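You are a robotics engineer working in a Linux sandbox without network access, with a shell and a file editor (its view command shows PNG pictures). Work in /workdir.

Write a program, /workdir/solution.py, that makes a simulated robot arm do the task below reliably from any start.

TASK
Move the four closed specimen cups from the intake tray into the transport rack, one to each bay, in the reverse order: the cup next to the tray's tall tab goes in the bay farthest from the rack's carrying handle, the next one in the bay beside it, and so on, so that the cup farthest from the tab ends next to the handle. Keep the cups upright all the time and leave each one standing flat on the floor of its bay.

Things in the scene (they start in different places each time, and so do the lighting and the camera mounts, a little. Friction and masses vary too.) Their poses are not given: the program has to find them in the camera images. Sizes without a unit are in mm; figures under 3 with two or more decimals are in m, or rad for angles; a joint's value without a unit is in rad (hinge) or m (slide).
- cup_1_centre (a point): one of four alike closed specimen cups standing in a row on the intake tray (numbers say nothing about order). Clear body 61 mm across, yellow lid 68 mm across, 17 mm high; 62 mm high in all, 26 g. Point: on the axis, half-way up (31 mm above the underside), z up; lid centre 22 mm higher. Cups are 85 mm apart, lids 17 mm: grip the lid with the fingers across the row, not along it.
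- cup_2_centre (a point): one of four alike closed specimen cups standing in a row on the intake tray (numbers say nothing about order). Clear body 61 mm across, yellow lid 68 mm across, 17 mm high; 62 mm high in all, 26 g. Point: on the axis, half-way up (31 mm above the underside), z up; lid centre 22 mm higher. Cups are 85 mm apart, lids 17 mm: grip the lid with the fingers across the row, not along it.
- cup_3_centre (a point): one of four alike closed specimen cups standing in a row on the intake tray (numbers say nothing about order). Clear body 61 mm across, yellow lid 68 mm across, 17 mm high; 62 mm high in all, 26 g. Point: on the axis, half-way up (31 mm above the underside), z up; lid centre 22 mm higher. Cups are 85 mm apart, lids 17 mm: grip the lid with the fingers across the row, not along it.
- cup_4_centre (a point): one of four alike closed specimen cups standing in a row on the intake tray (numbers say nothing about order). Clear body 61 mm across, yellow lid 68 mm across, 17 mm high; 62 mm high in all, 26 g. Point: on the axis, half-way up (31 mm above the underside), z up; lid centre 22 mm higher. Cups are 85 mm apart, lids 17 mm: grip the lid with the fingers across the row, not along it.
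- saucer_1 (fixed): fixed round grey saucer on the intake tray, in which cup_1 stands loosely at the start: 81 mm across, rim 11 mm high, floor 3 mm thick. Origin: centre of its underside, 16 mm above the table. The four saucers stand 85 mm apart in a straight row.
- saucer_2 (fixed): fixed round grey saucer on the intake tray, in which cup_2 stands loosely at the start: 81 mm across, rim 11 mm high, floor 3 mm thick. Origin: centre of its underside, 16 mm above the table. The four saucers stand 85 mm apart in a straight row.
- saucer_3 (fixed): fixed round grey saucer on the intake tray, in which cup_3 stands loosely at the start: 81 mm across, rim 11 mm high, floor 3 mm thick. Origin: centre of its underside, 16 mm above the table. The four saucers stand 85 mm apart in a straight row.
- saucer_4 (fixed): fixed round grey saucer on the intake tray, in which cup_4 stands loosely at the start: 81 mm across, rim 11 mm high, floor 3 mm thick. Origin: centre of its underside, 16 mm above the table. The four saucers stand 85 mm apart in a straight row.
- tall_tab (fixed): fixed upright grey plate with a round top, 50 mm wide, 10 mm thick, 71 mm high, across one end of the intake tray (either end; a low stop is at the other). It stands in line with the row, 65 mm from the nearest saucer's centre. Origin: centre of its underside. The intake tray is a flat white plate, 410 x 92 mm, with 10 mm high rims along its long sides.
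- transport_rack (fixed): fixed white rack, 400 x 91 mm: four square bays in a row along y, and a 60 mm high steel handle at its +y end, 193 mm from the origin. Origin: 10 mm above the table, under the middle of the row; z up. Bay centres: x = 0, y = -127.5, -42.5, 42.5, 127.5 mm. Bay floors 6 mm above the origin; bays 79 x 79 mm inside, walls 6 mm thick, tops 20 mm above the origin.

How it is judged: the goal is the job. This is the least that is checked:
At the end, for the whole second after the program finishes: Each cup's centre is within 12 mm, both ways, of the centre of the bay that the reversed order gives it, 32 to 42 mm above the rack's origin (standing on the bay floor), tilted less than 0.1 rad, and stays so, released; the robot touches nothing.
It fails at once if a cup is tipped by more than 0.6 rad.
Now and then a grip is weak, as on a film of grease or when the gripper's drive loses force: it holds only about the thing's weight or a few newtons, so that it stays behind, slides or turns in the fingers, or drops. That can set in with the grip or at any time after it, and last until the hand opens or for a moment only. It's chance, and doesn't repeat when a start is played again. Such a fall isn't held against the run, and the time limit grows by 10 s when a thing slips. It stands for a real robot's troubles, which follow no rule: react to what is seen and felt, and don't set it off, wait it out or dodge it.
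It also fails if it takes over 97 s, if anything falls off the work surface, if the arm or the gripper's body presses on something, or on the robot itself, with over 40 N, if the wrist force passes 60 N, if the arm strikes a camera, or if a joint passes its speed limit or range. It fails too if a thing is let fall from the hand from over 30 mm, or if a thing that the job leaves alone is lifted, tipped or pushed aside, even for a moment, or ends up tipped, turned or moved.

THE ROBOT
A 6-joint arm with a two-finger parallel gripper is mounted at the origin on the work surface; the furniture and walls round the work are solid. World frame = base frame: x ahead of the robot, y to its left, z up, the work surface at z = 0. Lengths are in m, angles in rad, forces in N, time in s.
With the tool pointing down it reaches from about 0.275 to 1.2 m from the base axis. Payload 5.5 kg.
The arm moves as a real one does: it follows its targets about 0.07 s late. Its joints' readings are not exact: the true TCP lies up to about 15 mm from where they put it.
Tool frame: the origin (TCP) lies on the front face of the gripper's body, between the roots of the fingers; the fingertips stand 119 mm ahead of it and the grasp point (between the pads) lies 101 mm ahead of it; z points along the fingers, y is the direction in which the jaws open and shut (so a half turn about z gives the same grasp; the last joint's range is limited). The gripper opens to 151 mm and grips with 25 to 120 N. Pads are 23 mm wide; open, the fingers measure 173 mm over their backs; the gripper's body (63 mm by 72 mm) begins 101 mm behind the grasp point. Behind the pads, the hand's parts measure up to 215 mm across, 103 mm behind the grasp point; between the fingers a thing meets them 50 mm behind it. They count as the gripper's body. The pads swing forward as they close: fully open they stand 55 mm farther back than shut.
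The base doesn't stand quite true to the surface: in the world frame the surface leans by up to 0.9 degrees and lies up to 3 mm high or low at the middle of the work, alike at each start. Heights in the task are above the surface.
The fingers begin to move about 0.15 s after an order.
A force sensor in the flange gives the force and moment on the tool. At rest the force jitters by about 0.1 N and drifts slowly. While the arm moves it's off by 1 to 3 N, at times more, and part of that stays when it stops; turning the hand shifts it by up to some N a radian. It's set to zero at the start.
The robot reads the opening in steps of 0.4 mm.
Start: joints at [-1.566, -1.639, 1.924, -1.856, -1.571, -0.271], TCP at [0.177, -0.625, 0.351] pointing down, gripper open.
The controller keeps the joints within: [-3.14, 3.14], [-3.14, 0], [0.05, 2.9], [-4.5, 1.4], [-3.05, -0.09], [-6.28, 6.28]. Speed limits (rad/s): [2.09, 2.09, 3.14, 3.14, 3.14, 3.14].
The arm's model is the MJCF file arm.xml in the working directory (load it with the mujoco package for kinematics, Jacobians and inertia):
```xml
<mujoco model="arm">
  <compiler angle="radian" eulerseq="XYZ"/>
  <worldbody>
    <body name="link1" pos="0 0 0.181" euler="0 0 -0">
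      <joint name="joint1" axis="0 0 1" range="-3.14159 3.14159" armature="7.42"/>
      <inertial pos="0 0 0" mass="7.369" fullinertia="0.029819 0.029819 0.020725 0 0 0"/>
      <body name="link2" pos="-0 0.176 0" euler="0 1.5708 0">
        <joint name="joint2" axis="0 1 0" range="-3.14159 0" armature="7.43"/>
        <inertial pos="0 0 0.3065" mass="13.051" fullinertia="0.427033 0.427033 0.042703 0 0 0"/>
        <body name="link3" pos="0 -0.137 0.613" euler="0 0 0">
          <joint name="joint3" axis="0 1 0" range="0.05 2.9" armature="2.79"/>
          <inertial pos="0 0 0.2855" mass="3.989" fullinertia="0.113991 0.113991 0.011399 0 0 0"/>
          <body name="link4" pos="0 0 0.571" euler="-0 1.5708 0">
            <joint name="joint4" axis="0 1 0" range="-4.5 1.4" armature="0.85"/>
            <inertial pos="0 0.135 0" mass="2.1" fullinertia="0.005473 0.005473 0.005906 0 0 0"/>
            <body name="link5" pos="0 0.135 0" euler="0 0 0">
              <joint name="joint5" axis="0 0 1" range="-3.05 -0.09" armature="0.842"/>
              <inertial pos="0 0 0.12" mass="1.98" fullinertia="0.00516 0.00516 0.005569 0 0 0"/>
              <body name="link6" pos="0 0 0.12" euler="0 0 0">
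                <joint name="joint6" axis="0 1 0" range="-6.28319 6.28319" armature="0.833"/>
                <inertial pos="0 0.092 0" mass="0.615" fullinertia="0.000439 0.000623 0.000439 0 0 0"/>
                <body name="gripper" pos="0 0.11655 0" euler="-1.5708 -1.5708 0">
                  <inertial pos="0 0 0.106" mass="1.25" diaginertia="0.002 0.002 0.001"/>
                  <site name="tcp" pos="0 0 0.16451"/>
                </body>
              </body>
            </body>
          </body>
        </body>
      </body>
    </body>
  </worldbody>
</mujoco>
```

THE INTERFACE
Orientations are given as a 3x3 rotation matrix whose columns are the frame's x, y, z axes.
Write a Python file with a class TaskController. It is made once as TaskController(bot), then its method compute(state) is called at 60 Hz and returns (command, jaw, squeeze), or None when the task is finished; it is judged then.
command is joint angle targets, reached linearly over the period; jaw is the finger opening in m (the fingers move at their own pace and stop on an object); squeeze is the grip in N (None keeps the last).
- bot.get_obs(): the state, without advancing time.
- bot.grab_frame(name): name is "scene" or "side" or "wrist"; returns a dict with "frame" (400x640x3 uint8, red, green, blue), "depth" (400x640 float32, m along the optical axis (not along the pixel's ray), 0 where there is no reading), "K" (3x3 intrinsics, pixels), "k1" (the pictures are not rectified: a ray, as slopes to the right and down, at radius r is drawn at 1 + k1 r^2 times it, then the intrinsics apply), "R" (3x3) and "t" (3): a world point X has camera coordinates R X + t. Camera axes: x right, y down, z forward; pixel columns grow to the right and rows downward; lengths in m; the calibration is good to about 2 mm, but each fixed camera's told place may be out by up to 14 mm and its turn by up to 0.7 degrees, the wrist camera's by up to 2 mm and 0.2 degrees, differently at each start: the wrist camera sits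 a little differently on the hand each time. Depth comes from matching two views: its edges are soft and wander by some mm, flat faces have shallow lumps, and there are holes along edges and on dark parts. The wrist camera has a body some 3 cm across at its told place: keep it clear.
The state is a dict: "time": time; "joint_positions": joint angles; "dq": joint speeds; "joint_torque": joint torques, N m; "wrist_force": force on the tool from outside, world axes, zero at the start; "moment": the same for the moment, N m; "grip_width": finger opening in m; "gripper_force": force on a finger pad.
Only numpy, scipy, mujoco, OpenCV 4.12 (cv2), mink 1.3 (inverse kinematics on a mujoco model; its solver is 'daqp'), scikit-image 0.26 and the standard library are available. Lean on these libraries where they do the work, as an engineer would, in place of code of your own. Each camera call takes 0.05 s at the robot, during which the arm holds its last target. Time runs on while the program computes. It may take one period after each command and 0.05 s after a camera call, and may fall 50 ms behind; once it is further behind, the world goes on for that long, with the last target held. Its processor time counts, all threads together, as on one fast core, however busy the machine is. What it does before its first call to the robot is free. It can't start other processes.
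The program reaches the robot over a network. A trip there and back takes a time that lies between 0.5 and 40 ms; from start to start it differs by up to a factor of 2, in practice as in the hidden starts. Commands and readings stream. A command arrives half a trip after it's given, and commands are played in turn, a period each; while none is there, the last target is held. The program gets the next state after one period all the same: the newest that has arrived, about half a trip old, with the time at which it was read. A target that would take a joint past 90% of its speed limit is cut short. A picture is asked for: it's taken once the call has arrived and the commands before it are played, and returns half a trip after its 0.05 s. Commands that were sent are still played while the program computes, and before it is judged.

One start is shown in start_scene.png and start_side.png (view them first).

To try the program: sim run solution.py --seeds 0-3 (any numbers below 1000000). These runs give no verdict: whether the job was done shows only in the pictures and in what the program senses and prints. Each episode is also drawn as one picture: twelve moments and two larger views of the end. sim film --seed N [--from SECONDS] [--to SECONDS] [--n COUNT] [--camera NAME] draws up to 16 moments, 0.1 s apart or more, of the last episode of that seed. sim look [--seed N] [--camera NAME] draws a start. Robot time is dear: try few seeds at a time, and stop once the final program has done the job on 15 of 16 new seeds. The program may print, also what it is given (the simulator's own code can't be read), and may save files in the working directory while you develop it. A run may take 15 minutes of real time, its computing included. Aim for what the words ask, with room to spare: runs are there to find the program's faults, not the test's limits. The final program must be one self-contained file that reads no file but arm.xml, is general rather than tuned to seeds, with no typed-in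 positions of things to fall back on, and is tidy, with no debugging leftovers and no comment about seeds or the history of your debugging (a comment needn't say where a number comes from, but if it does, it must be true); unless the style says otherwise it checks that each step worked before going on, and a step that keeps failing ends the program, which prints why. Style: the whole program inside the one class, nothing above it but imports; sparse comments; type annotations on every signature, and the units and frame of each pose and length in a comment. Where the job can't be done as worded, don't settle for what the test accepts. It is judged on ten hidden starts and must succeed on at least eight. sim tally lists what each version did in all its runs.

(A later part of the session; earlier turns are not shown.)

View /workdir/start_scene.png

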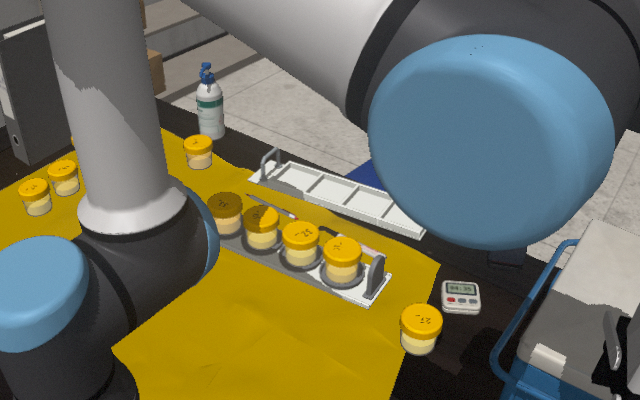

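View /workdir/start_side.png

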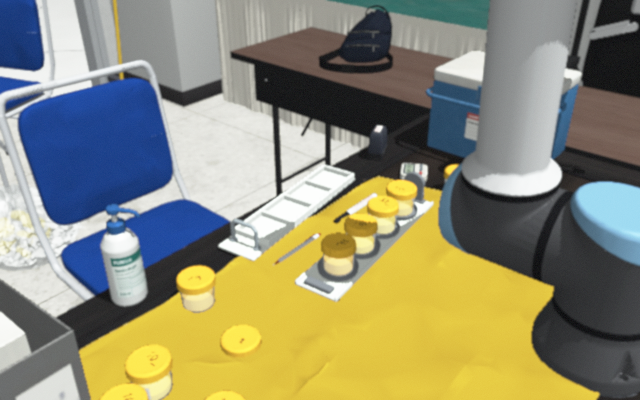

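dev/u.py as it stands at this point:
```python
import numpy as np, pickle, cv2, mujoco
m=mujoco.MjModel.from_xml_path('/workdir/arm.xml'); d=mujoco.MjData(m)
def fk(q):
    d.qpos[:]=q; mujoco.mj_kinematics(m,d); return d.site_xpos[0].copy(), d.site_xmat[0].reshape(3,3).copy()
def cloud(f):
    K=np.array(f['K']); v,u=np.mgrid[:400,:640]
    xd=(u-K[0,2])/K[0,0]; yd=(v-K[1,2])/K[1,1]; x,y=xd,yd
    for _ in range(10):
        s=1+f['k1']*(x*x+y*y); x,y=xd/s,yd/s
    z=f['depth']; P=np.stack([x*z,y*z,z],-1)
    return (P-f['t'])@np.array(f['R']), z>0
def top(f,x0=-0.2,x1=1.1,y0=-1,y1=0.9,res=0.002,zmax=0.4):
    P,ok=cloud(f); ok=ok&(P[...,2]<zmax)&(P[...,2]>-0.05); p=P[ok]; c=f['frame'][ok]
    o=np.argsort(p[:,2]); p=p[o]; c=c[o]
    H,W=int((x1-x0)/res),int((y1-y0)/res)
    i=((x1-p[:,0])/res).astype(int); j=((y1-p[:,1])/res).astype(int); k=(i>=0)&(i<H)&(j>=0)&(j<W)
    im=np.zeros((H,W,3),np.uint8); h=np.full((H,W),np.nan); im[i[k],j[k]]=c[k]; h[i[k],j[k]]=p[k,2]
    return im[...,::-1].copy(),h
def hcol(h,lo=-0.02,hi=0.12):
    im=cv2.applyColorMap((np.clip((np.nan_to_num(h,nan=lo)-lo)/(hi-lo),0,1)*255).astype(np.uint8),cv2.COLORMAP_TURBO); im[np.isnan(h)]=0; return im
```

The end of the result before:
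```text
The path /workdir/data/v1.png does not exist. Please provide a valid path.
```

```bash
cd /workdir/dev; cat > c.py <<'E'
from u import *
D=pickle.load(open('/workdir/data/p1_0.pkl','rb'))
rows=[]
for f in D[4:]:
    p,R=fk(f['state']['joint_positions']); P,ok=cloud(f); T=(P-p)@R
    c=-f['R'].T@f['t']
    k=ok&(T[...,2]<0.14)
    t=T[k]; side=t[t[:,1]>0]
    zt=np.percentile(t[:,2],99.9); tip=t[t[:,2]>zt-0.03]
    print(f['state']['grip_width'], (R.T@(c-p)).round(4),'tip z',np.percentile(t[:,2],[99.5,99.9,99.99]).round(4),'x',np.percentile(tip[:,0],[1,50,99]).round(4),'|y|',np.percentile(abs(tip[:,1]),[1,99]).round(4))
    im=np.zeros((400,640,3),np.uint8); i=((t[:,2]+0.05)*2000).astype(int).clip(0,399); j=((t[:,1]+0.16)*2000).astype(int).clip(0,639); im[i,j]=255
    for z in range(0,400,40): im[z,:,2]=150
    for z in range(0,640,40): im[:,z,2]=150
    rows.append(np.hstack([f['frame'][...,::-1],im]))
cv2.imwrite('/workdir/data/t.png',np.vstack([rows[i] for i in (0,2,4,6)]))
for f in D[:5]:
    P,ok=cloud(f); p=P[ok&(abs(P[...,2])<0.03)][::7]; k=np.ones(len(p),bool); A=np.c_[p[:,:2]-[0.55,0],np.ones(len(p))]
    for th in (0.01,0.006,0.004,0.003,0.003,0.002):
        w=np.linalg.lstsq(A[k],p[k,2],rcond=None)[0]; k=abs(A@w-p[:,2])<th
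    h=P[...,2]-(P[...,0]-0.55)*w[0]-P[...,1]*w[1]-w[2]
    print(w,k.mean(), np.median(h[ok&(h>0.072)&(h<0.09)]))
E
python c.py
```

View /workdir/data/t.png

View /workdir/pics/film_4_1.png

```text
0.15092 [ 0.0818  0.0038 -0.105 ] tip z [0.0675 0.1023 0.1343] x [-0.1197 -0.0177  0.0044] |y| [0.0123 0.1751]
0.119952 [ 0.0818  0.0038 -0.105 ] tip z [0.0903 0.1189 0.1383] x [-0.106  -0.0138  0.009 ] |y| [0.0344 0.1744]
0.09996 [ 0.0818  0.0038 -0.105 ] tip z [0.0981 0.1228 0.1369] x [-0.0979 -0.002   0.0114] |y| [0.0256 0.1416]
0.085064 [ 0.0818  0.0038 -0.105 ] tip z [0.1037 0.1249 0.1376] x [-0.0939  0.0015  0.0113] |y| [0.0084 0.1204]
0.067816 [ 0.0818  0.0038 -0.105 ] tip z [0.1077 0.1277 0.1392] x [-0.0803  0.003   0.0115] |y| [0.0219 0.0997]
0.039984 [ 0.0818  0.0038 -0.105 ] tip z [0.11   0.1306 0.1384] x [-0.0889  0.0079  0.0116] |y| [0.0065 0.0769]
-0.0 [ 0.0818  0.0038 -0.105 ] tip z [0.1093 0.1256 0.137 ] x [-0.0961  0.01    0.0115] |y| [0.0001 0.0847]
[ 0.02029811 -0.01883022  0.00855823] 0.4941689430552637 0.07733403304623693
[ 0.00840593 -0.03569714  0.00768436] 0.4596742839863493 0.07558863773936064
[ 0.02793585 -0.02637674  0.01392173] 0.4051585402983776 0.07427709548622827
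[ 0.05521096 -0.02502583  0.01636533] 0.3456240728968002 0.0727732373666024
[-0.01016501 -0.01489106  0.012512  ] 0.42946918037170745 0.07254343812566882
```

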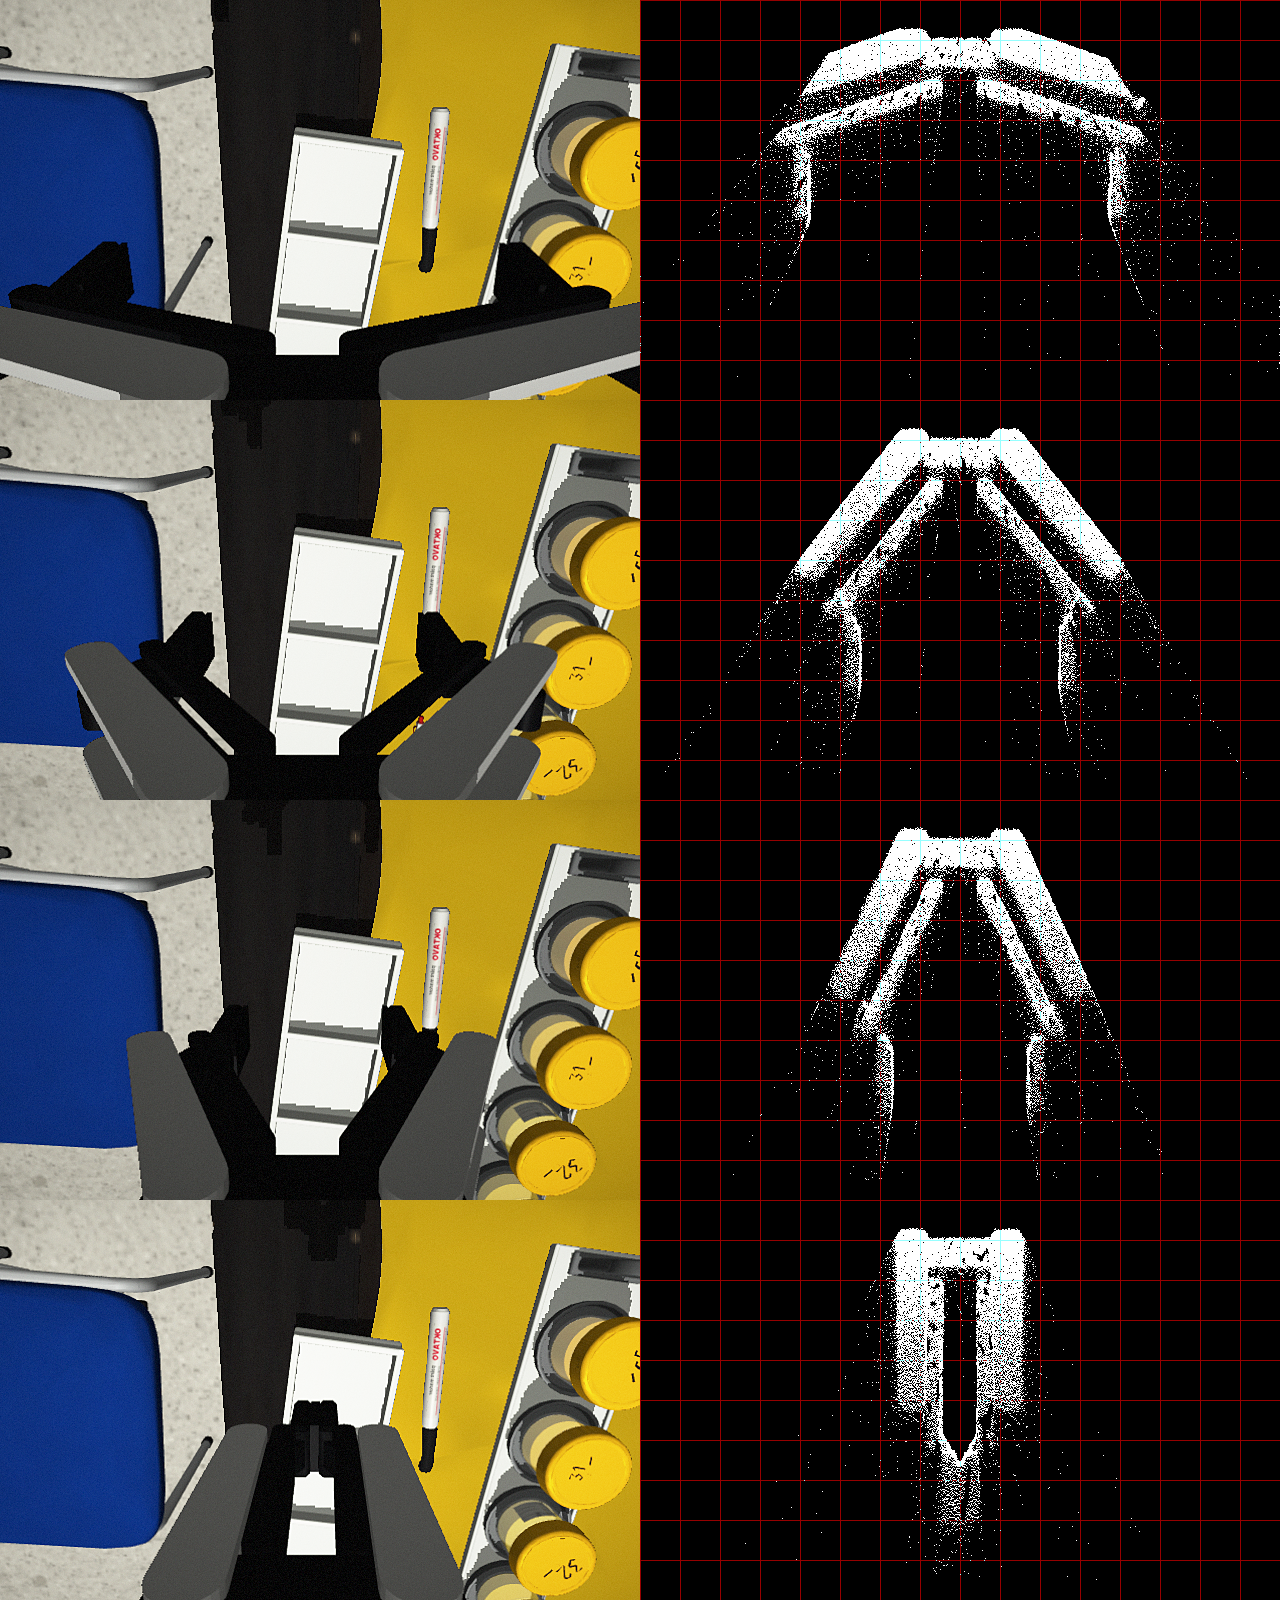

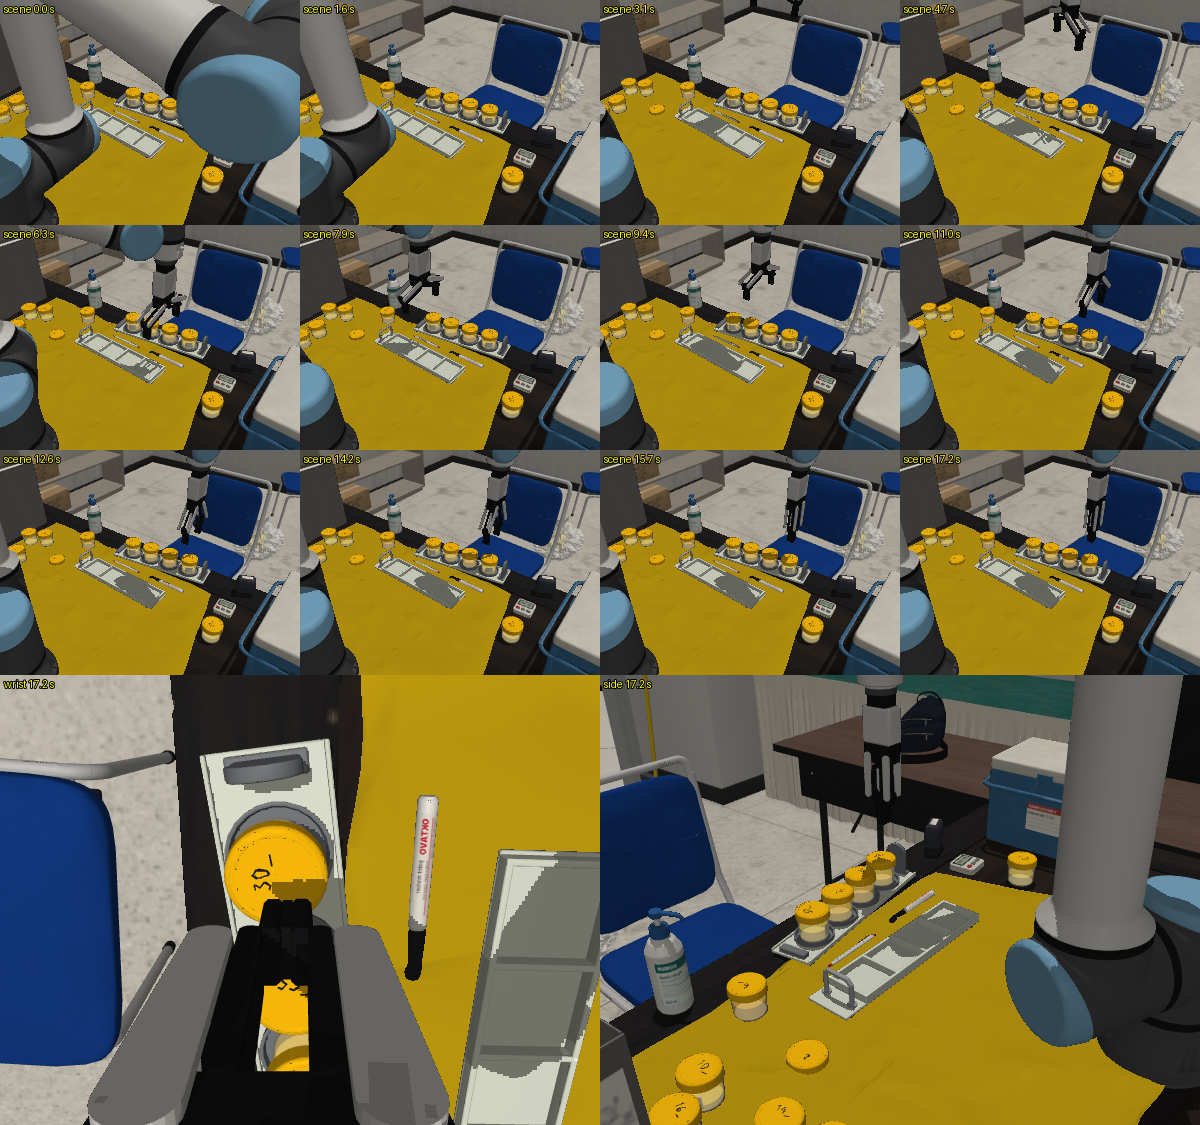

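```bash
cd /workdir; cat > solution.py <<'E'
import itertools
from typing import Any, Callable, Generator, NamedTuple, Optional

import cv2
import mink
import mujoco
import numpy as np
from scipy import ndimage, optimize
from scipy.spatial.transform import Rotation
from skimage.feature import peak_local_max
from skimage.graph import route_through_array


class TaskController:
    """Moves four specimen cups from the tray to the rack in reverse order.

    Lengths are in m, angles in rad, forces in N, times in s. Points, directions and poses
    are in the world frame unless a comment names another. Steps that take time are
    generators which yield once per control period.
    """

    PERIOD = 1 / 60
    UP = np.array([0.0, 0.0, 1.0])

    # Sizes of the things, m.
    LID_RADIUS = 0.034
    CUP_HEIGHT = 0.062
    PITCH = 0.085
    TAB_OFFSET = 0.065  # from the end cup, along the row
    TRAY_LID_HEIGHT = 0.081  # above the table
    BAY_FLOOR_HEIGHT = 0.016  # above the table
    WALL_HEIGHT = 0.014  # above the bay floor
    BAY_Y = np.array([-0.1275, -0.0425, 0.0425, 0.1275])  # rack frame
    HANDLE_Y = 0.193  # rack frame

    # Hand: openings in m, grip in N, lid top and fingertips in m along the tool's z.
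    JAW_WIDE = 0.151
    JAW_CLEAR = 0.096
    SQUEEZE = 30.0
    LID_IN_HAND = 0.080
    FINGERTIP = 0.112

    # Heights, m.
    SURVEY_HEIGHT = 0.60  # TCP above the base
    LOOK_HEIGHT = 0.25  # TCP above the bay floors
    CARRY_HEIGHT = 0.027  # cup's underside above the bay floors
    OVERFLY_HEIGHT = 0.090  # the same, where there is no way round

    ATTEMPTS = 5

    class Abort(Exception):
        """The job cannot go on."""

    class Retry(Exception):
        """This attempt at a cup failed; find the cup and try again."""

    class View(NamedTuple):
        xyz: np.ndarray  # point per pixel, m, world; NaN where there is no depth
        yellow: np.ndarray  # mask per pixel
        shot: dict

    class Lid(NamedTuple):
        top: np.ndarray  # centre of the top face, m
        axis: np.ndarray  # unit vector out of the top face

    class Rack(NamedTuple):
        centre: np.ndarray  # middle of the row at the level of the bay floors, m, world
        yaw: float  # of the rack's x axis, rad, world
        slope: np.ndarray  # rise of the floors along the rack's x and y, m/m

    def __init__(self, bot: Any) -> None:
        self.arm = mink.Configuration(mujoco.MjModel.from_xml_path("arm.xml"))
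        self.tcp_task = mink.FrameTask("tcp", "site", position_cost=1.0, orientation_cost=1.0)
        self.bot = bot
        self.state = bot.get_obs()
        self.arm.update(np.array(self.state["joint_positions"]))
        self.jaw = self.JAW_WIDE
        self.rays: Optional[np.ndarray] = None  # per wrist pixel, camera frame, z = 1
        self.cups: list[np.ndarray] = []  # last known lid tops, m, world; tab end first
        self.strays: list[np.ndarray] = []  # lid tops of other cups, m, world
        self.bays: list[np.ndarray] = []  # floor centres, m, world; handle end last
        self.posts = np.empty((0, 2))  # outline of tab, stop and handle, m, world xy
        self.bench = np.empty((0, 2))  # saucer and bay centres, m, world xy
        self.floor_plane = np.zeros(3)  # bay floor level z = [x, y, 1] . this, m, world
        self.tray_yaw = self.rack_yaw = 0.0  # of the tool's x axis at each, rad, world
        self.job = self._run()

    def compute(self, state: dict) -> Optional[tuple[np.ndarray, float, float]]:
        self.state = state
        try:
            next(self.job)
        except StopIteration:
            return None
        return self.arm.q.copy(), self.jaw, self.SQUEEZE

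    # ---- The job

    def _run(self) -> Generator:
        try:
            rack = yield from self._survey()
            yield from self._measure_bays(rack)
            for index in range(4):
                yield from self._transfer(index)
            yield from self._final_check()
            print("Done: all four cups stand in their bays.")
        except self.Abort as reason:
            print(f"Stopped: {reason}")

    def _survey(self) -> Generator[None, None, Rack]:
        """Finds the cups, in order, and the rack from high above."""
        aim = np.mean([self._aim_point(name) for name in ("scene", "side")], axis=0)
        start, turn = self._tcp()
        yield from self._move(np.array([*start[:2], self.SURVEY_HEIGHT - 0.1]), turn)
        # Shifts of the viewpoint, m, world xy.
        for shift in ((0.02, 0), (0.1, 0), (-0.07, 0), (0.02, 0.15), (0.02, -0.15)):
            yield from self._move(np.array([*(aim + shift), self.SURVEY_HEIGHT]), self._hand(0.0))
            view = yield from self._look()
            height = self._height_above_table(view)
            lids = self._find_lids(view, height)
            row = self._find_row(view, lids)
            rack = self._find_rack(view, height, row) if row else None
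            if rack:
                break
        else:
            raise self.Abort("the row of cups with its tab, or the rack, was not found")

        self.cups = row
        self.strays = [lid.top for lid in lids if not any(lid.top is top for top in row)]
        along = (row[0] - row[3])[:2] / np.linalg.norm((row[0] - row[3])[:2])
        self.tray_yaw = self._nearest_half_turn(np.arctan2(along[1], along[0]), -np.pi / 2)
        self.rack_yaw = self._nearest_half_turn(rack.yaw + np.pi / 2, self.tray_yaw)
        ends = (row[0][:2] + self.TAB_OFFSET * along, row[3][:2] - self.TAB_OFFSET * along)
        spans = np.linspace(-1, 1, 5)
        plates = [end + 0.025 * s * np.array([-along[1], along[0]]) for end in ends for s in spans]
        handle = [self._rack_point(rack, 0.04 * s, self.HANDLE_Y)[:2] for s in spans]
        self.posts = np.array(plates + handle)
        return rack

    def _aim_point(self, camera: str) -> np.ndarray:
        """Where a fixed camera's axis meets the table, m, world xy."""
        shot = self.bot.grab_frame(camera)
        place, axis = -shot["R"].T @ shot["t"], shot["R"][2]
        return (place - axis * place[2] / axis[2])[:2]

    def _measure_bays(self, rack: Rack) -> Generator:
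        """Measures each bay from just above it, so that the arm's own error cancels."""
        for y in self.BAY_Y[::-1]:
            for _ in range(3):
                spot = self._rack_point(rack, 0.0, y)[:2]
                yield from self._move(np.array([*spot, rack.centre[2] + self.LOOK_HEIGHT]),
                                      self._hand(self.rack_yaw))
                fit = self._fit_rack((yield from self._look()), rack)
                if fit:
                    break
            else:
                raise self.Abort("the rack's walls could not be made out from close by")
            rack = fit
            self.bays.insert(0, self._rack_point(rack, 0.0, y))
        drop = (self.TRAY_LID_HEIGHT - self.BAY_FLOOR_HEIGHT) * self.UP
        marks = np.array(self.bays + [top - drop for top in self.cups])
        self.bench = marks[:, :2]
        self.floor_plane = np.linalg.lstsq(np.c_[self.bench, np.ones(8)], marks[:, 2], rcond=None)[0]

    def _transfer(self, index: int) -> Generator:
        """Works on one cup until it is seen standing in its bay."""
        yaw = self.tray_yaw
        for attempt in range(self.ATTEMPTS + 1):
            lid, view = yield from self._locate(index, yaw)
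            if self._is_seated(lid, index):
                return
            if attempt == self.ATTEMPTS:
                break
            try:
                yield from self._pick(lid, view, yaw)
                yield from self._carry(index)
                yield from self._set_down(index)
            except self.Retry as reason:
                print(f"Cup {index + 1} from the tab: {reason}; trying again.")
            yield from self._let_go(index)
            yaw = self._yaw_near(self.cups[index])
        raise self.Abort(f"cup {index + 1} from the tab is not in its bay after {self.ATTEMPTS} attempts")

    def _locate(self, index: int, yaw: float) -> Generator[None, None, tuple[Lid, View]]:
        """Finds a cup at or near its last known place and measures it from above."""
        others = np.array(self._other_cups(index))[:, :2]
        for rise in (0.0, 0.0, 0.12, 0.0, 0.25, 0.0):  # m
            spot = self.cups[index][:2]
            yield from self._move(np.array([*spot, self._floor(spot) + self.LOOK_HEIGHT + rise]),
                                  self._hand(yaw))
            view = yield from self._look()
            height = view.xyz[..., 2] - self._floor(spot) + self.BAY_FLOOR_HEIGHT
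            lids = [lid for lid in self._find_lids(view, height, spot, 0.08 + rise)
                    if np.linalg.norm(others - lid.top[:2], axis=1).min() > 0.04]
            if lids:
                lid = min(lids, key=lambda found: np.linalg.norm(found.top[:2] - spot))
                self.cups[index] = lid.top
                if rise == 0 and np.linalg.norm(lid.top[:2] - spot) < 0.03:
                    return lid, view
        raise self.Abort(f"cup {index + 1} from the tab is not to be seen standing anywhere")

    def _is_seated(self, lid: Lid, index: int) -> bool:
        error = lid.top - self.CUP_HEIGHT * self.UP - self.bays[index]
        along_rack = self._hand(self.rack_yaw).T @ error
        return bool(np.all(np.abs(along_rack) < (0.008, 0.008, 0.005)) and self._tilt(lid.axis) < 0.1)

    def _pick(self, lid: Lid, view: View, yaw: float) -> Generator:
        turn = self._grasp_turn(lid, view, yaw)
        grasp = lid.top - self.LID_IN_HAND * turn[:, 2]
        self.jaw = self.JAW_CLEAR
        yield from self._move(grasp - 0.055 * turn[:, 2], turn)
        yield from self._wait_for_jaw()
        if (yield from self._move(grasp, turn, speed=0.08, stop=self._force_guard(12.0))):
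            raise self.Retry("the fingers met something on the way down")
        self.jaw = 0.04
        yield from self._wait_for_jaw()
        if not self._is_holding():
            raise self.Retry("the fingers did not close firmly on the lid")

    def _grasp_turn(self, lid: Lid, view: View, yaw: float) -> np.ndarray:
        """Tool rotation square to the lid, as near to the yaw as leaves room for the fingers."""
        axis = lid.axis if self._tilt(lid.axis) > 0.1 else self.UP
        points = view.xyz[::2, ::2].reshape(-1, 3) - lid.top
        points = points[np.linalg.norm(points, axis=1) < 0.1]
        options = []
        for change in sorted(np.radians(np.arange(-90, 90, 10)), key=abs):
            turn = self._swing(self.UP, axis) @ self._hand(yaw + change)
            x, y, z = (points @ turn).T
            in_the_way = ((np.abs(x) < 0.017) & (np.abs(np.abs(y) - 0.055) < 0.013)
                          & (z < self.FINGERTIP - self.LID_IN_HAND + 0.003) & (z > -0.03))
            options.append((max(int(in_the_way.sum()), 8), turn))
        return min(options, key=lambda option: option[0])[1]

    def _carry(self, index: int) -> Generator:
        """Lifts the cup just clear of the rims and takes it, round the others, over its bay."""
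        place, turn = self._tcp()
        held = self.Lid(self.LID_IN_HAND * self.UP, -self.UP)  # tool frame
        yield from self._move_holding([place + 0.008 * self.UP], turn, 0.05)
        held = yield from self._check_hold(held)

        place, turn = self._tcp()
        base = place + turn @ self._cup_base(held)
        way, clear = self._route(base[:2], index)
        lift = self.CARRY_HEIGHT if clear else self.OVERFLY_HEIGHT
        bases = np.c_[way, [self._floor(spot) + lift for spot in way]]
        rise = max(bases[0, 2] - base[2], 0.0) + self.LID_RADIUS * self._tilt(turn @ held.axis)
        yield from self._move_holding([place + rise * self.UP], turn, 0.1)
        turn = self._upright(turn, held)
        yield from self._move_holding([bases[0] - turn @ self._cup_base(held)], turn, 0.1)
        held = yield from self._check_hold(held)

        turn = self._upright(self._hand(self.rack_yaw), held)
        yield from self._move_holding(list(bases - turn @ self._cup_base(held)), turn, 0.22)
        self.held = yield from self._check_hold(held)

    def _check_hold(self, before: Lid) -> Generator[None, None, Lid]:
        """Measures the held lid; it and the argument are in the tool frame, m."""
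        view = yield from self._look()
        place, turn = self._tcp()
        lid = self._fit_lid(view, place + turn @ before.top)
        if lid is None or not self._is_holding():
            raise self.Retry("the cup is not in the hand")
        held = self.Lid(turn.T @ (lid.top - place), turn.T @ lid.axis)
        if self._tilt(-held.axis) < 0.06:
            held = self.Lid(held.top, -self.UP)
        if abs(held.top[2] - before.top[2]) > 0.004 or np.linalg.norm(held.axis - before.axis) > 0.15:
            raise self.Retry("the cup is slipping")
        return held

    def _set_down(self, index: int) -> Generator:
        turn = self._upright(self._hand(self.rack_yaw), self.held)
        seat = self.bays[index] - turn @ self._cup_base(self.held)
        yield from self._move_holding([np.array([*seat[:2], self._tcp()[0][2]])], turn, 0.05)
        yield from self._move_holding([seat + 0.004 * self.UP], turn, 0.05)
        yield from self._touch_down(0.009)

    def _touch_down(self, reach: float) -> Generator:
        """Creeps down by at most reach, m, until the cup is felt to stand."""
        yield from self._wait(0.15)
        place, turn = self._tcp()
        rest = self.state["wrist_force"][2]
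        for depth in np.arange(0, reach, 0.008 * self.PERIOD):
            if self.state["wrist_force"][2] - rest > 2.5:
                self._hold_here()
                return
            yield from self._step(place - depth * self.UP, turn)

    def _let_go(self, index: int) -> Generator:
        place, turn = self._tcp()
        self.cups[index] = place + self.LID_IN_HAND * turn[:, 2]
        self.jaw = self.JAW_CLEAR
        yield from self._wait_for_jaw()
        yield from self._move(place - 0.05 * turn[:, 2], turn, speed=0.15)

    def _final_check(self) -> Generator:
        yield from self._wait(0.1)

    # ---- Geometry

    def _other_cups(self, index: int) -> list[np.ndarray]:
        return self.cups[:index] + self.cups[index + 1:] + self.strays

    def _floor(self, spot: np.ndarray) -> float:
        """Level of the bay floors, m, extended to a spot, world xy."""
        return float(self.floor_plane @ (*spot, 1.0))

    def _yaw_near(self, point: np.ndarray) -> float:
        """Tool yaw, rad, that puts the fingers across the row nearest to a point."""
        nearest = np.linalg.norm(self.bench - point[:2], axis=1).argmin()
        return self.rack_yaw if nearest < 4 else self.tray_yaw

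    def _route(self, start: np.ndarray, index: int) -> tuple[np.ndarray, bool]:
        """Path to a bay, m, world xy, and whether it is clear for a cup carried low."""
        cell, goal = 0.004, self.bays[index][:2]
        cups = np.array(self._other_cups(index))[:, :2]
        centres = np.vstack([cups, self.posts])
        radii = np.r_[np.full(len(cups), self.LID_RADIUS), np.full(len(self.posts), 0.005)]

        def gap(spots: np.ndarray) -> np.ndarray:
            spans = np.linalg.norm(spots[..., None, :] - centres, axis=-1)
            return (spans - radii).min(axis=-1) - self.LID_RADIUS

        corners = np.vstack([self.bench, start])
        low = corners.min(axis=0) - 0.02
        shape = np.ceil((corners.max(axis=0) + 0.02 - low) / cell).astype(int)
        spots = low + cell * np.moveaxis(np.indices(shape), 0, -1)
        cost = 1 + (np.maximum(0.04 - gap(spots), 0) / 0.012) ** 4
        ends = [tuple(np.round((end - low) / cell).astype(int)) for end in (start, goal)]
        way = low + cell * np.array(route_through_array(cost, *ends)[0], dtype=float)
        way = ndimage.gaussian_filter1d(np.vstack([way[:1], way]), 4, axis=0, mode="nearest")
        way += np.linspace(start - way[0], goal - way[-1], len(way))
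        if gap(way).min() > 0.006:
            return way, True
        return np.linspace(start, goal, 2), False

    def _cup_base(self, lid: Lid) -> np.ndarray:
        """Centre of the cup's underside, m, in the lid's frame of reference."""
        return lid.top - self.CUP_HEIGHT * lid.axis

    def _upright(self, turn: np.ndarray, held: Lid) -> np.ndarray:
        """Tool rotation nearest to turn that holds a lid, given in the tool frame, level."""
        return self._swing(turn @ held.axis, self.UP) @ turn

    def _rack_point(self, rack: Rack, x: float, y: float) -> np.ndarray:
        """World position, m, of the point x, y of the rack frame at the floors' level."""
        return rack.centre + Rotation.from_euler("z", rack.yaw).apply([x, y, rack.slope @ (x, y)])

    @staticmethod
    def _hand(yaw: float) -> np.ndarray:
        """Tool rotation that points down with its x axis at a yaw, rad."""
        return Rotation.from_euler("xz", [np.pi, yaw]).as_matrix()

    @staticmethod
    def _swing(source: np.ndarray, target: np.ndarray) -> np.ndarray:
        return Rotation.align_vectors([target], [source])[0].as_matrix()

    @staticmethod
    def _tilt(axis: np.ndarray) -> float:
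        return float(np.arccos(np.clip(axis[2], -1, 1)))

    @staticmethod
    def _nearest_half_turn(angle: float, near: float) -> float:
        return near + (angle - near + np.pi / 2) % np.pi - np.pi / 2

    # ---- Vision

    def _look(self) -> Generator[None, None, View]:
        yield from self._wait(0.15)
        return self._unproject(self.bot.grab_frame("wrist"))

    def _unproject(self, shot: dict) -> View:
        depth = np.where(shot["depth"] > 0, shot["depth"], cv2.medianBlur(shot["depth"], 5))
        if self.rays is None:
            pixels = np.indices(depth.shape, dtype=np.float32)[::-1].reshape(2, -1).T
            slopes = cv2.undistortPoints(pixels[:, None].copy(), shot["K"], np.array([shot["k1"], 0, 0, 0]))
            self.rays = cv2.convertPointsToHomogeneous(slopes).reshape(*depth.shape, 3)
        xyz = (self.rays * np.where(depth > 0, depth, np.nan)[..., None] - shot["t"]) @ shot["R"]
        hsv = cv2.cvtColor(shot["frame"], cv2.COLOR_RGB2HSV)
        return self.View(xyz, cv2.inRange(hsv, (12, 120, 40), (36, 255, 255)) > 0, shot)

    @staticmethod
    def _sample(view: View, points: np.ndarray) -> np.ndarray:
        """What is seen in the direction of each point, m, world; infinite outside the picture."""
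        shot = view.shot
        pixels = cv2.projectPoints(points.reshape(-1, 3), cv2.Rodrigues(shot["R"])[0], shot["t"],
                                   shot["K"], np.array([shot["k1"], 0, 0, 0]))[0]
        column, row = np.round(pixels[:, 0]).astype(int).T
        inside = (row >= 0) & (row < view.xyz.shape[0]) & (column >= 0) & (column < view.xyz.shape[1])
        seen = np.tile(-shot["R"].T @ shot["t"], (len(row), 1))
        seen[inside] = view.xyz[row[inside], column[inside]]
        return seen.reshape(points.shape)

    @staticmethod
    def _fit_plane(points: np.ndarray, tolerance: float) -> np.ndarray:
        """Robust plane z = [x, y, 1] . result through points, m."""
        design = np.c_[points[:, :2], np.ones(len(points))]
        return optimize.least_squares(
            lambda plane: design @ plane - points[:, 2], [0, 0, np.median(points[:, 2])],
            jac=lambda plane: design.copy(), loss="cauchy", f_scale=tolerance, x_scale="jac", max_nfev=25).x

    def _height_above_table(self, view: View) -> np.ndarray:
        points = view.xyz[::6, ::6].reshape(-1, 3)
        points = points[np.abs(points[:, 2]) < 0.04]
        if len(points) < 100:
            raise self.Abort("the table is not in view")
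        plane = self._fit_plane(points, 0.003)
        return view.xyz[..., 2] - view.xyz[..., :2] @ plane[:2] - plane[2]

    @staticmethod
    def _top_map(points: np.ndarray, values: np.ndarray, cell: float) -> tuple[np.ndarray, np.ndarray]:
        """Greatest value per cell of an xy grid (-inf if empty) and the first cell's centre, m."""
        low = points[:, :2].min(axis=0) - 0.04
        cells = np.round((points[:, :2] - low) / cell).astype(int)
        grid = np.full(cells.max(axis=0) + int(0.04 / cell), -np.inf, np.float32)
        np.maximum.at(grid, tuple(cells.T), values.astype(np.float32))
        return grid, low

    def _find_lids(self, view: View, height: np.ndarray, near: Optional[np.ndarray] = None,
                   reach: float = np.inf) -> list[Lid]:
        """Lids of standing cups, all or only those within reach, m, of near, world xy."""
        cell = 0.003
        points = view.xyz[view.yellow & (height > 0.04) & (height < 0.16)]
        if len(points) < 200:
            return []
        grid, low = self._top_map(points, points[:, 2], cell)
        disc = cv2.getStructuringElement(cv2.MORPH_ELLIPSE, (23, 23)).astype(np.float32)
        cover = cv2.filter2D(np.isfinite(grid).astype(np.float32), -1, disc / disc.sum())
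        lids = []
        for i, j in peak_local_max(cover, min_distance=12, threshold_abs=0.5, exclude_border=False):
            spot = low + cell * np.array([i, j])
            if near is None or np.linalg.norm(spot - near) < reach:
                tops = grid[max(i - 4, 0):i + 5, max(j - 4, 0):j + 5]
                if np.isfinite(tops).any():
                    lids.append(self._fit_lid(view, np.array([*spot, np.median(tops[np.isfinite(tops)])])))
        return [lid for lid in lids if lid]

    def _fit_lid(self, view: View, guess: np.ndarray) -> Optional[Lid]:
        """Fits a plane to a lid's top and a circle to those parts of its edge that are in sight."""
        yellow = view.xyz[::2, ::2][view.yellow[::2, ::2]]
        top, radii = guess, np.arange(0.016, 0.050, 0.0005)
        angles = np.linspace(0, 2 * np.pi, 60, endpoint=False)
        for _ in range(2):
            face = yellow - top
            face = face[(np.hypot(face[:, 0], face[:, 1]) < 0.026) & (np.abs(face[:, 2]) < 0.04)]
            if len(face) < 60:
                return None
            plane = self._fit_plane(face[::1 + len(face) // 600], 0.001)
            axis = np.array([-plane[0], -plane[1], 1.0])
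            axis /= np.linalg.norm(axis)
            top, frame = top + plane[2] * self.UP, self._swing(self.UP, axis)
            spokes = np.c_[np.cos(angles), np.sin(angles)] @ frame[:, :2].T
            seen = (self._sample(view, top + spokes[:, None] * radii[:, None]) - top) @ frame
            edge = []
            for spoke in seen:
                spoke = spoke[np.isfinite(spoke[:, 2])]
                off = np.flatnonzero(np.abs(spoke[:, 2]) > 0.004)
                if len(off) and off[0] > 0 and spoke[off[0], 2] < 0:
                    edge.append(spoke[off[0] - 1, :2])
            if len(edge) < 20:
                return None
            edge = np.array(edge)
            circle = optimize.least_squares(
                lambda c: np.linalg.norm(edge - c[:2], axis=1) - c[2], [0, 0, self.LID_RADIUS],
                loss="cauchy", f_scale=0.001, max_nfev=20)
            top = top + frame[:, :2] @ circle.x[:2]
        if abs(circle.x[2] - self.LID_RADIUS) > 0.004 or np.median(np.abs(circle.fun)) > 0.002:
            return None
        return self.Lid(top, axis)

    def _find_row(self, view: View, lids: list[Lid]) -> Optional[list[np.ndarray]]:
        """Tops of the four lids that stand in line at the tray's pitch, tab end first."""
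        tops = [lid.top for lid in lids]
        for first, last in itertools.permutations(tops, 2):
            if abs(np.linalg.norm(last - first) - 3 * self.PITCH) > 0.02:
                continue
            slots = np.linspace(first, last, 4)
            row = [min(tops, key=lambda top: np.linalg.norm(top - slot)) for slot in slots]
            if np.linalg.norm(np.array(row) - slots, axis=1).max() > 0.018:
                continue
            beyond = (first - last) * self.TAB_OFFSET / np.linalg.norm(first - last)
            tab, stop = (self._count_near(view, end, 0.02, 0.022) for end in (first + beyond, last - beyond))
            if tab > 30 + 4 * stop:
                return row
        return None

    @staticmethod
    def _count_near(view: View, point: np.ndarray, radius: float, depth: float) -> int:
        """Number of pixels within radius, m, of a point in xy and within depth, m, in z."""
        level = view.xyz[np.abs(view.xyz[..., 2] - point[2]) < depth]
        return int((np.linalg.norm(level[:, :2] - point[:2], axis=1) < radius).sum())

    def _wall_distance(self, x: np.ndarray, y: np.ndarray) -> np.ndarray:
        """Distance, m, to the nearest wall's centre line from points inside the rack, rack frame."""
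        half = self.PITCH / 2
        return np.minimum(np.abs(np.abs(x) - half), np.abs((y + half) % self.PITCH - half))

    def _find_rack(self, view: View, height: np.ndarray, row: list[np.ndarray]) -> Optional[Rack]:
        """Matches the ladder of walls to the ridges of a height map, then finds the handle's end."""
        cell = 0.004
        low_down = (np.abs(height - 0.015) < 0.03) & ~view.yellow
        for top in row:
            low_down &= np.linalg.norm(view.xyz[..., :2] - top[:2], axis=-1) > 0.065
        if low_down.sum() < 1000:
            return None
        grid, low = self._top_map(view.xyz[low_down], height[low_down], cell)
        ridges = ndimage.white_tophat(np.maximum(grid, 0.01), size=6).clip(0, 0.008)
        ridges = np.pad(ridges, 46)
        offsets = cell * (np.indices((93, 93)) - 46)
        best = (-np.inf, np.zeros(2), 0.0)
        for yaw in np.radians(np.arange(-90, 90, 2)):
            x = offsets[0] * np.cos(yaw) + offsets[1] * np.sin(yaw)
            y = offsets[1] * np.cos(yaw) - offsets[0] * np.sin(yaw)
            inside = (np.abs(x) < self.PITCH / 2 + cell) & (np.abs(y) < 2 * self.PITCH + cell)
            distance = self._wall_distance(x, y)
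            walls, floors = inside & (distance < cell), inside & (distance > 3 * cell)
            ladder = (walls / walls.sum() - floors / floors.sum()).astype(np.float32)
            _, score, _, (j, i) = cv2.minMaxLoc(cv2.matchTemplate(ridges, ladder, cv2.TM_CCORR))
            if score > best[0]:
                best = (score, low + cell * np.array([i, j]), yaw)
        _, spot, yaw = best
        middle = np.linalg.norm(view.xyz[..., :2] - spot, axis=-1) < 0.035
        if not middle.any():
            return None
        rack = self._fit_rack(view, self.Rack(np.array([*spot, np.median(view.xyz[middle][:, 2])]),
                                              yaw, np.zeros(2)))
        if rack is None:
            return None
        ahead, behind = (self._count_near(view, self._rack_point(rack, 0.0, y) + 0.048 * self.UP, 0.022, 0.02)
                         for y in (self.HANDLE_Y, -self.HANDLE_Y))
        if max(ahead, behind) < 15 + 4 * min(ahead, behind):
            return None
        return rack if ahead > behind else self.Rack(rack.centre, rack.yaw + np.pi, -rack.slope)

    def _fit_rack(self, view: View, guess: Rack) -> Optional[Rack]:
        """Fits floors and softened walls to the depth readings that fall inside the empty rack."""
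        points = view.xyz[np.abs(view.xyz[..., 2] - guess.centre[2]) < 0.03]

        def in_rack(pose: np.ndarray, cloud: np.ndarray) -> np.ndarray:
            return (cloud - pose[:3]) @ Rotation.from_euler("z", pose[3]).as_matrix()

        def misfit(pose: np.ndarray, cloud: np.ndarray, blur: float) -> np.ndarray:
            x, y, z = in_rack(pose, cloud).T
            wall = np.exp(-0.5 * (self._wall_distance(x, y) / blur) ** 2)
            return pose[4] * x + pose[5] * y + pose[6] * wall - z

        # Centre, yaw, slopes and the walls' apparent height.
        pose = np.array([*guess.centre, guess.yaw, *guess.slope, self.WALL_HEIGHT / 2])
        for blur in (0.007, 0.004, 0.0035):  # m
            x, y, _ = in_rack(pose, points).T
            cloud = points[(np.abs(x) < self.PITCH / 2 + 0.002) & (np.abs(y) < 2 * self.PITCH + 0.002)]
            if len(cloud) < 2000:
                return None
            fit = optimize.least_squares(misfit, pose, args=(cloud[::1 + len(cloud) // 5000], blur),
                                         loss="soft_l1", f_scale=0.002, x_scale="jac", max_nfev=12)
            pose = fit.x
        if pose[6] < 0.004 or np.median(np.abs(fit.fun)) > 0.002:
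            return None
        return self.Rack(pose[:3], pose[3], pose[4:6])

    # ---- Motion

    def _tcp(self) -> tuple[np.ndarray, np.ndarray]:
        """Commanded TCP position, m, and rotation, world."""
        pose = self.arm.get_transform_frame_to_world("tcp", "site")
        return pose.translation().copy(), pose.rotation().as_matrix()

    def _step(self, place: np.ndarray, turn: np.ndarray) -> Generator:
        self.tcp_task.set_target(mink.SE3.from_rotation_and_translation(mink.SO3.from_matrix(turn), place))
        for _ in range(2):
            self.arm.integrate_inplace(mink.solve_ik(self.arm, [self.tcp_task], 1.0, "daqp", 1e-6), 1.0)
        yield

    def _move(self, place: np.ndarray, turn: np.ndarray, speed: float = 0.35,
              stop: Optional[Callable[[], bool]] = None) -> Generator[None, None, bool]:
        return (yield from self._follow([place], turn, speed, stop))

    def _move_holding(self, path: list[np.ndarray], turn: np.ndarray, speed: float) -> Generator:
        bumped = self._force_guard(10.0)
        if (yield from self._follow(path, turn, speed, lambda: bumped() or not self._is_holding())):
            raise self.Retry("the cup met something" if self._is_holding() else "the grip gave way")

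    def _follow(self, path: list[np.ndarray], turn: np.ndarray, speed: float,
                stop: Optional[Callable[[], bool]]) -> Generator[None, None, bool]:
        """Minimum-jerk move through TCP positions, m, at a mean speed, m/s; True if stopped early."""
        start, start_turn = self._tcp()
        points = np.vstack([start, *path])
        run = np.r_[0, np.cumsum(np.linalg.norm(np.diff(points, axis=0), axis=1))]
        twist = Rotation.from_matrix(turn @ start_turn.T).as_rotvec()
        angle = np.linalg.norm(twist)
        if run[-1] < 2e-4 and angle < 2e-3:
            return False
        duration = max(run[-1] / speed, np.sqrt(run[-1] / 0.25), angle / 0.9, np.sqrt(angle / 1.5), 0.15)
        ticks = int(np.ceil(duration / self.PERIOD))
        phase, rate, stopped = 0.0, 1.0, False
        while phase < 1 and rate > 0:
            stopped = stopped or (stop is not None and stop())
            if stopped:
                rate -= 0.2
            phase = min(phase + max(rate, 0) / ticks, 1.0)
            share = phase ** 3 * (10 - 15 * phase + 6 * phase ** 2)
            place = np.array([np.interp(share * run[-1], run, column) for column in points.T])
            yield from self._step(place, Rotation.from_rotvec(share * twist).as_matrix() @ start_turn)
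        return stopped

    def _hold_here(self) -> None:
        self.arm.update(np.array(self.state["joint_positions"]))

    def _force_guard(self, limit: float) -> Callable[[], bool]:
        rest = np.array(self.state["wrist_force"])
        return lambda: bool(np.linalg.norm(self.state["wrist_force"] - rest) > limit)

    def _is_holding(self) -> bool:
        return bool(abs(self.state["grip_width"] - 2 * self.LID_RADIUS) < 0.004
                    and self.state["gripper_force"] > 0.3 * self.SQUEEZE)

    def _wait(self, seconds: float) -> Generator:
        for _ in range(round(seconds / self.PERIOD)):
            yield

    def _wait_for_jaw(self) -> Generator:
        """Waits until the fingers reach their opening or rest on something."""
        widths = []
        while len(widths) < 120 and abs(self.state["grip_width"] - self.jaw) > 0.001:
            widths.append(self.state["grip_width"])
            if len(widths) > 24 and np.ptp(widths[-8:]) < 0.0005:
                return
            yield
E
cat > dev/off.py <<'E'
import sys,os,time; sys.path.insert(0,'/workdir'); sys.path.insert(0,'/workdir/dev'); os.chdir('/workdir')
from u import *
from solution import TaskController as T
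np.set_printoptions(precision=4,suppress=True,linewidth=170)
class B:
    def get_obs(s): return {'joint_positions':np.array([-1.566, -1.639, 1.924, -1.856, -1.571, -0.271])}
def mk(): return T(B())
def proj(f,P):
    return cv2.projectPoints(np.array(P,float).reshape(-1,3),cv2.Rodrigues(f['R'])[0],f['t'],f['K'],np.array([f['k1'],0,0,0]))[0][:,0]
def poly(im,f,P,col): cv2.polylines(im,[np.round(proj(f,P)*16).astype(np.int32)],True,col,1,cv2.LINE_AA,4)
def dlid(c,im,f,l):
    F=c._swing(c.UP,l.axis); a=np.linspace(0,6.283,40); poly(im,f,l.top+0.034*np.c_[np.cos(a),np.sin(a)]@F[:,:2].T,(255,0,0))
def drack(c,im,f,r):
    for y in c.BAY_Y: poly(im,f,[c._rack_point(r,a*.0425,y+b*.0425)+[0,0,.014] for a,b in((1,1),(1,-1),(-1,-1),(-1,1))],(0,0,255))
E
cat > dev/d.py <<'E'
from off import *
c=mk(); D=pickle.load(open('data/p1_0.pkl','rb')); ims=[]
for k,f in enumerate(D[:5]):
    t=time.time(); v=c._unproject(f); h=c._height_above_table(v); t1=time.time(); L=c._find_lids(v,h); t2=time.time()
    im=f['frame'][...,::-1].copy()
    for l in L: print(l.top,l.axis); dlid(c,im,f,l)
    if k==0:
        row=c._find_row(v,L); print(row); r=c._find_rack(v,h,row)
        rr=r
    else: rr=c._fit_rack(v,r)
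    print(rr,t1-t,t2-t1,time.time()-t2)
    if rr: drack(c,im,f,rr)
    ims.append(im)
cv2.imwrite('data/t.png',cv2.resize(np.vstack([np.hstack(ims[:2]),np.hstack(ims[3:5])]),None,fx=1.4,fy=1.4))
E
cd dev; python d.py
```

View /workdir/data/t.png

```text
[0.4741 0.0209 0.0839] [-0.0212  0.0349  0.9992]
[ 0.4521 -0.1468  0.087 ] [-0.0124  0.0111  0.9999]
[0.5534 0.3299 0.0597] [-0.0242  0.03    0.9993]
[0.4859 0.1021 0.0826] [-0.0207  0.0137  0.9997]
[ 0.4634 -0.0634  0.0855] [-0.0277  0.0283  0.9992]
[array([ 0.4521, -0.1468,  0.087 ]), array([ 0.4634, -0.0634,  0.0855]), array([0.4741, 0.0209, 0.0839]), array([0.4859, 0.1021, 0.0826])]
None 0.059591054916381836 0.10002708435058594 0.4004793167114258
[ 0.4493 -0.1497  0.0874] [-0.0129  0.0176  0.9998]
[ 0.461  -0.0663  0.0854] [-0.0035  0.0216  0.9998]
Traceback (most recent call last):
  File "/workdir/dev/d.py", line 10, in <module>
    else: rr=c._fit_rack(v,r)
             ~~~~~~~~~~~^^^^^
  File "/workdir/solution.py", line 535, in _fit_rack
    points = view.xyz[np.abs(view.xyz[..., 2] - guess.centre[2]) < 0.03]
                                                ^^^^^^^^^^^^
AttributeError: 'NoneType' object has no attribute 'centre'
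```

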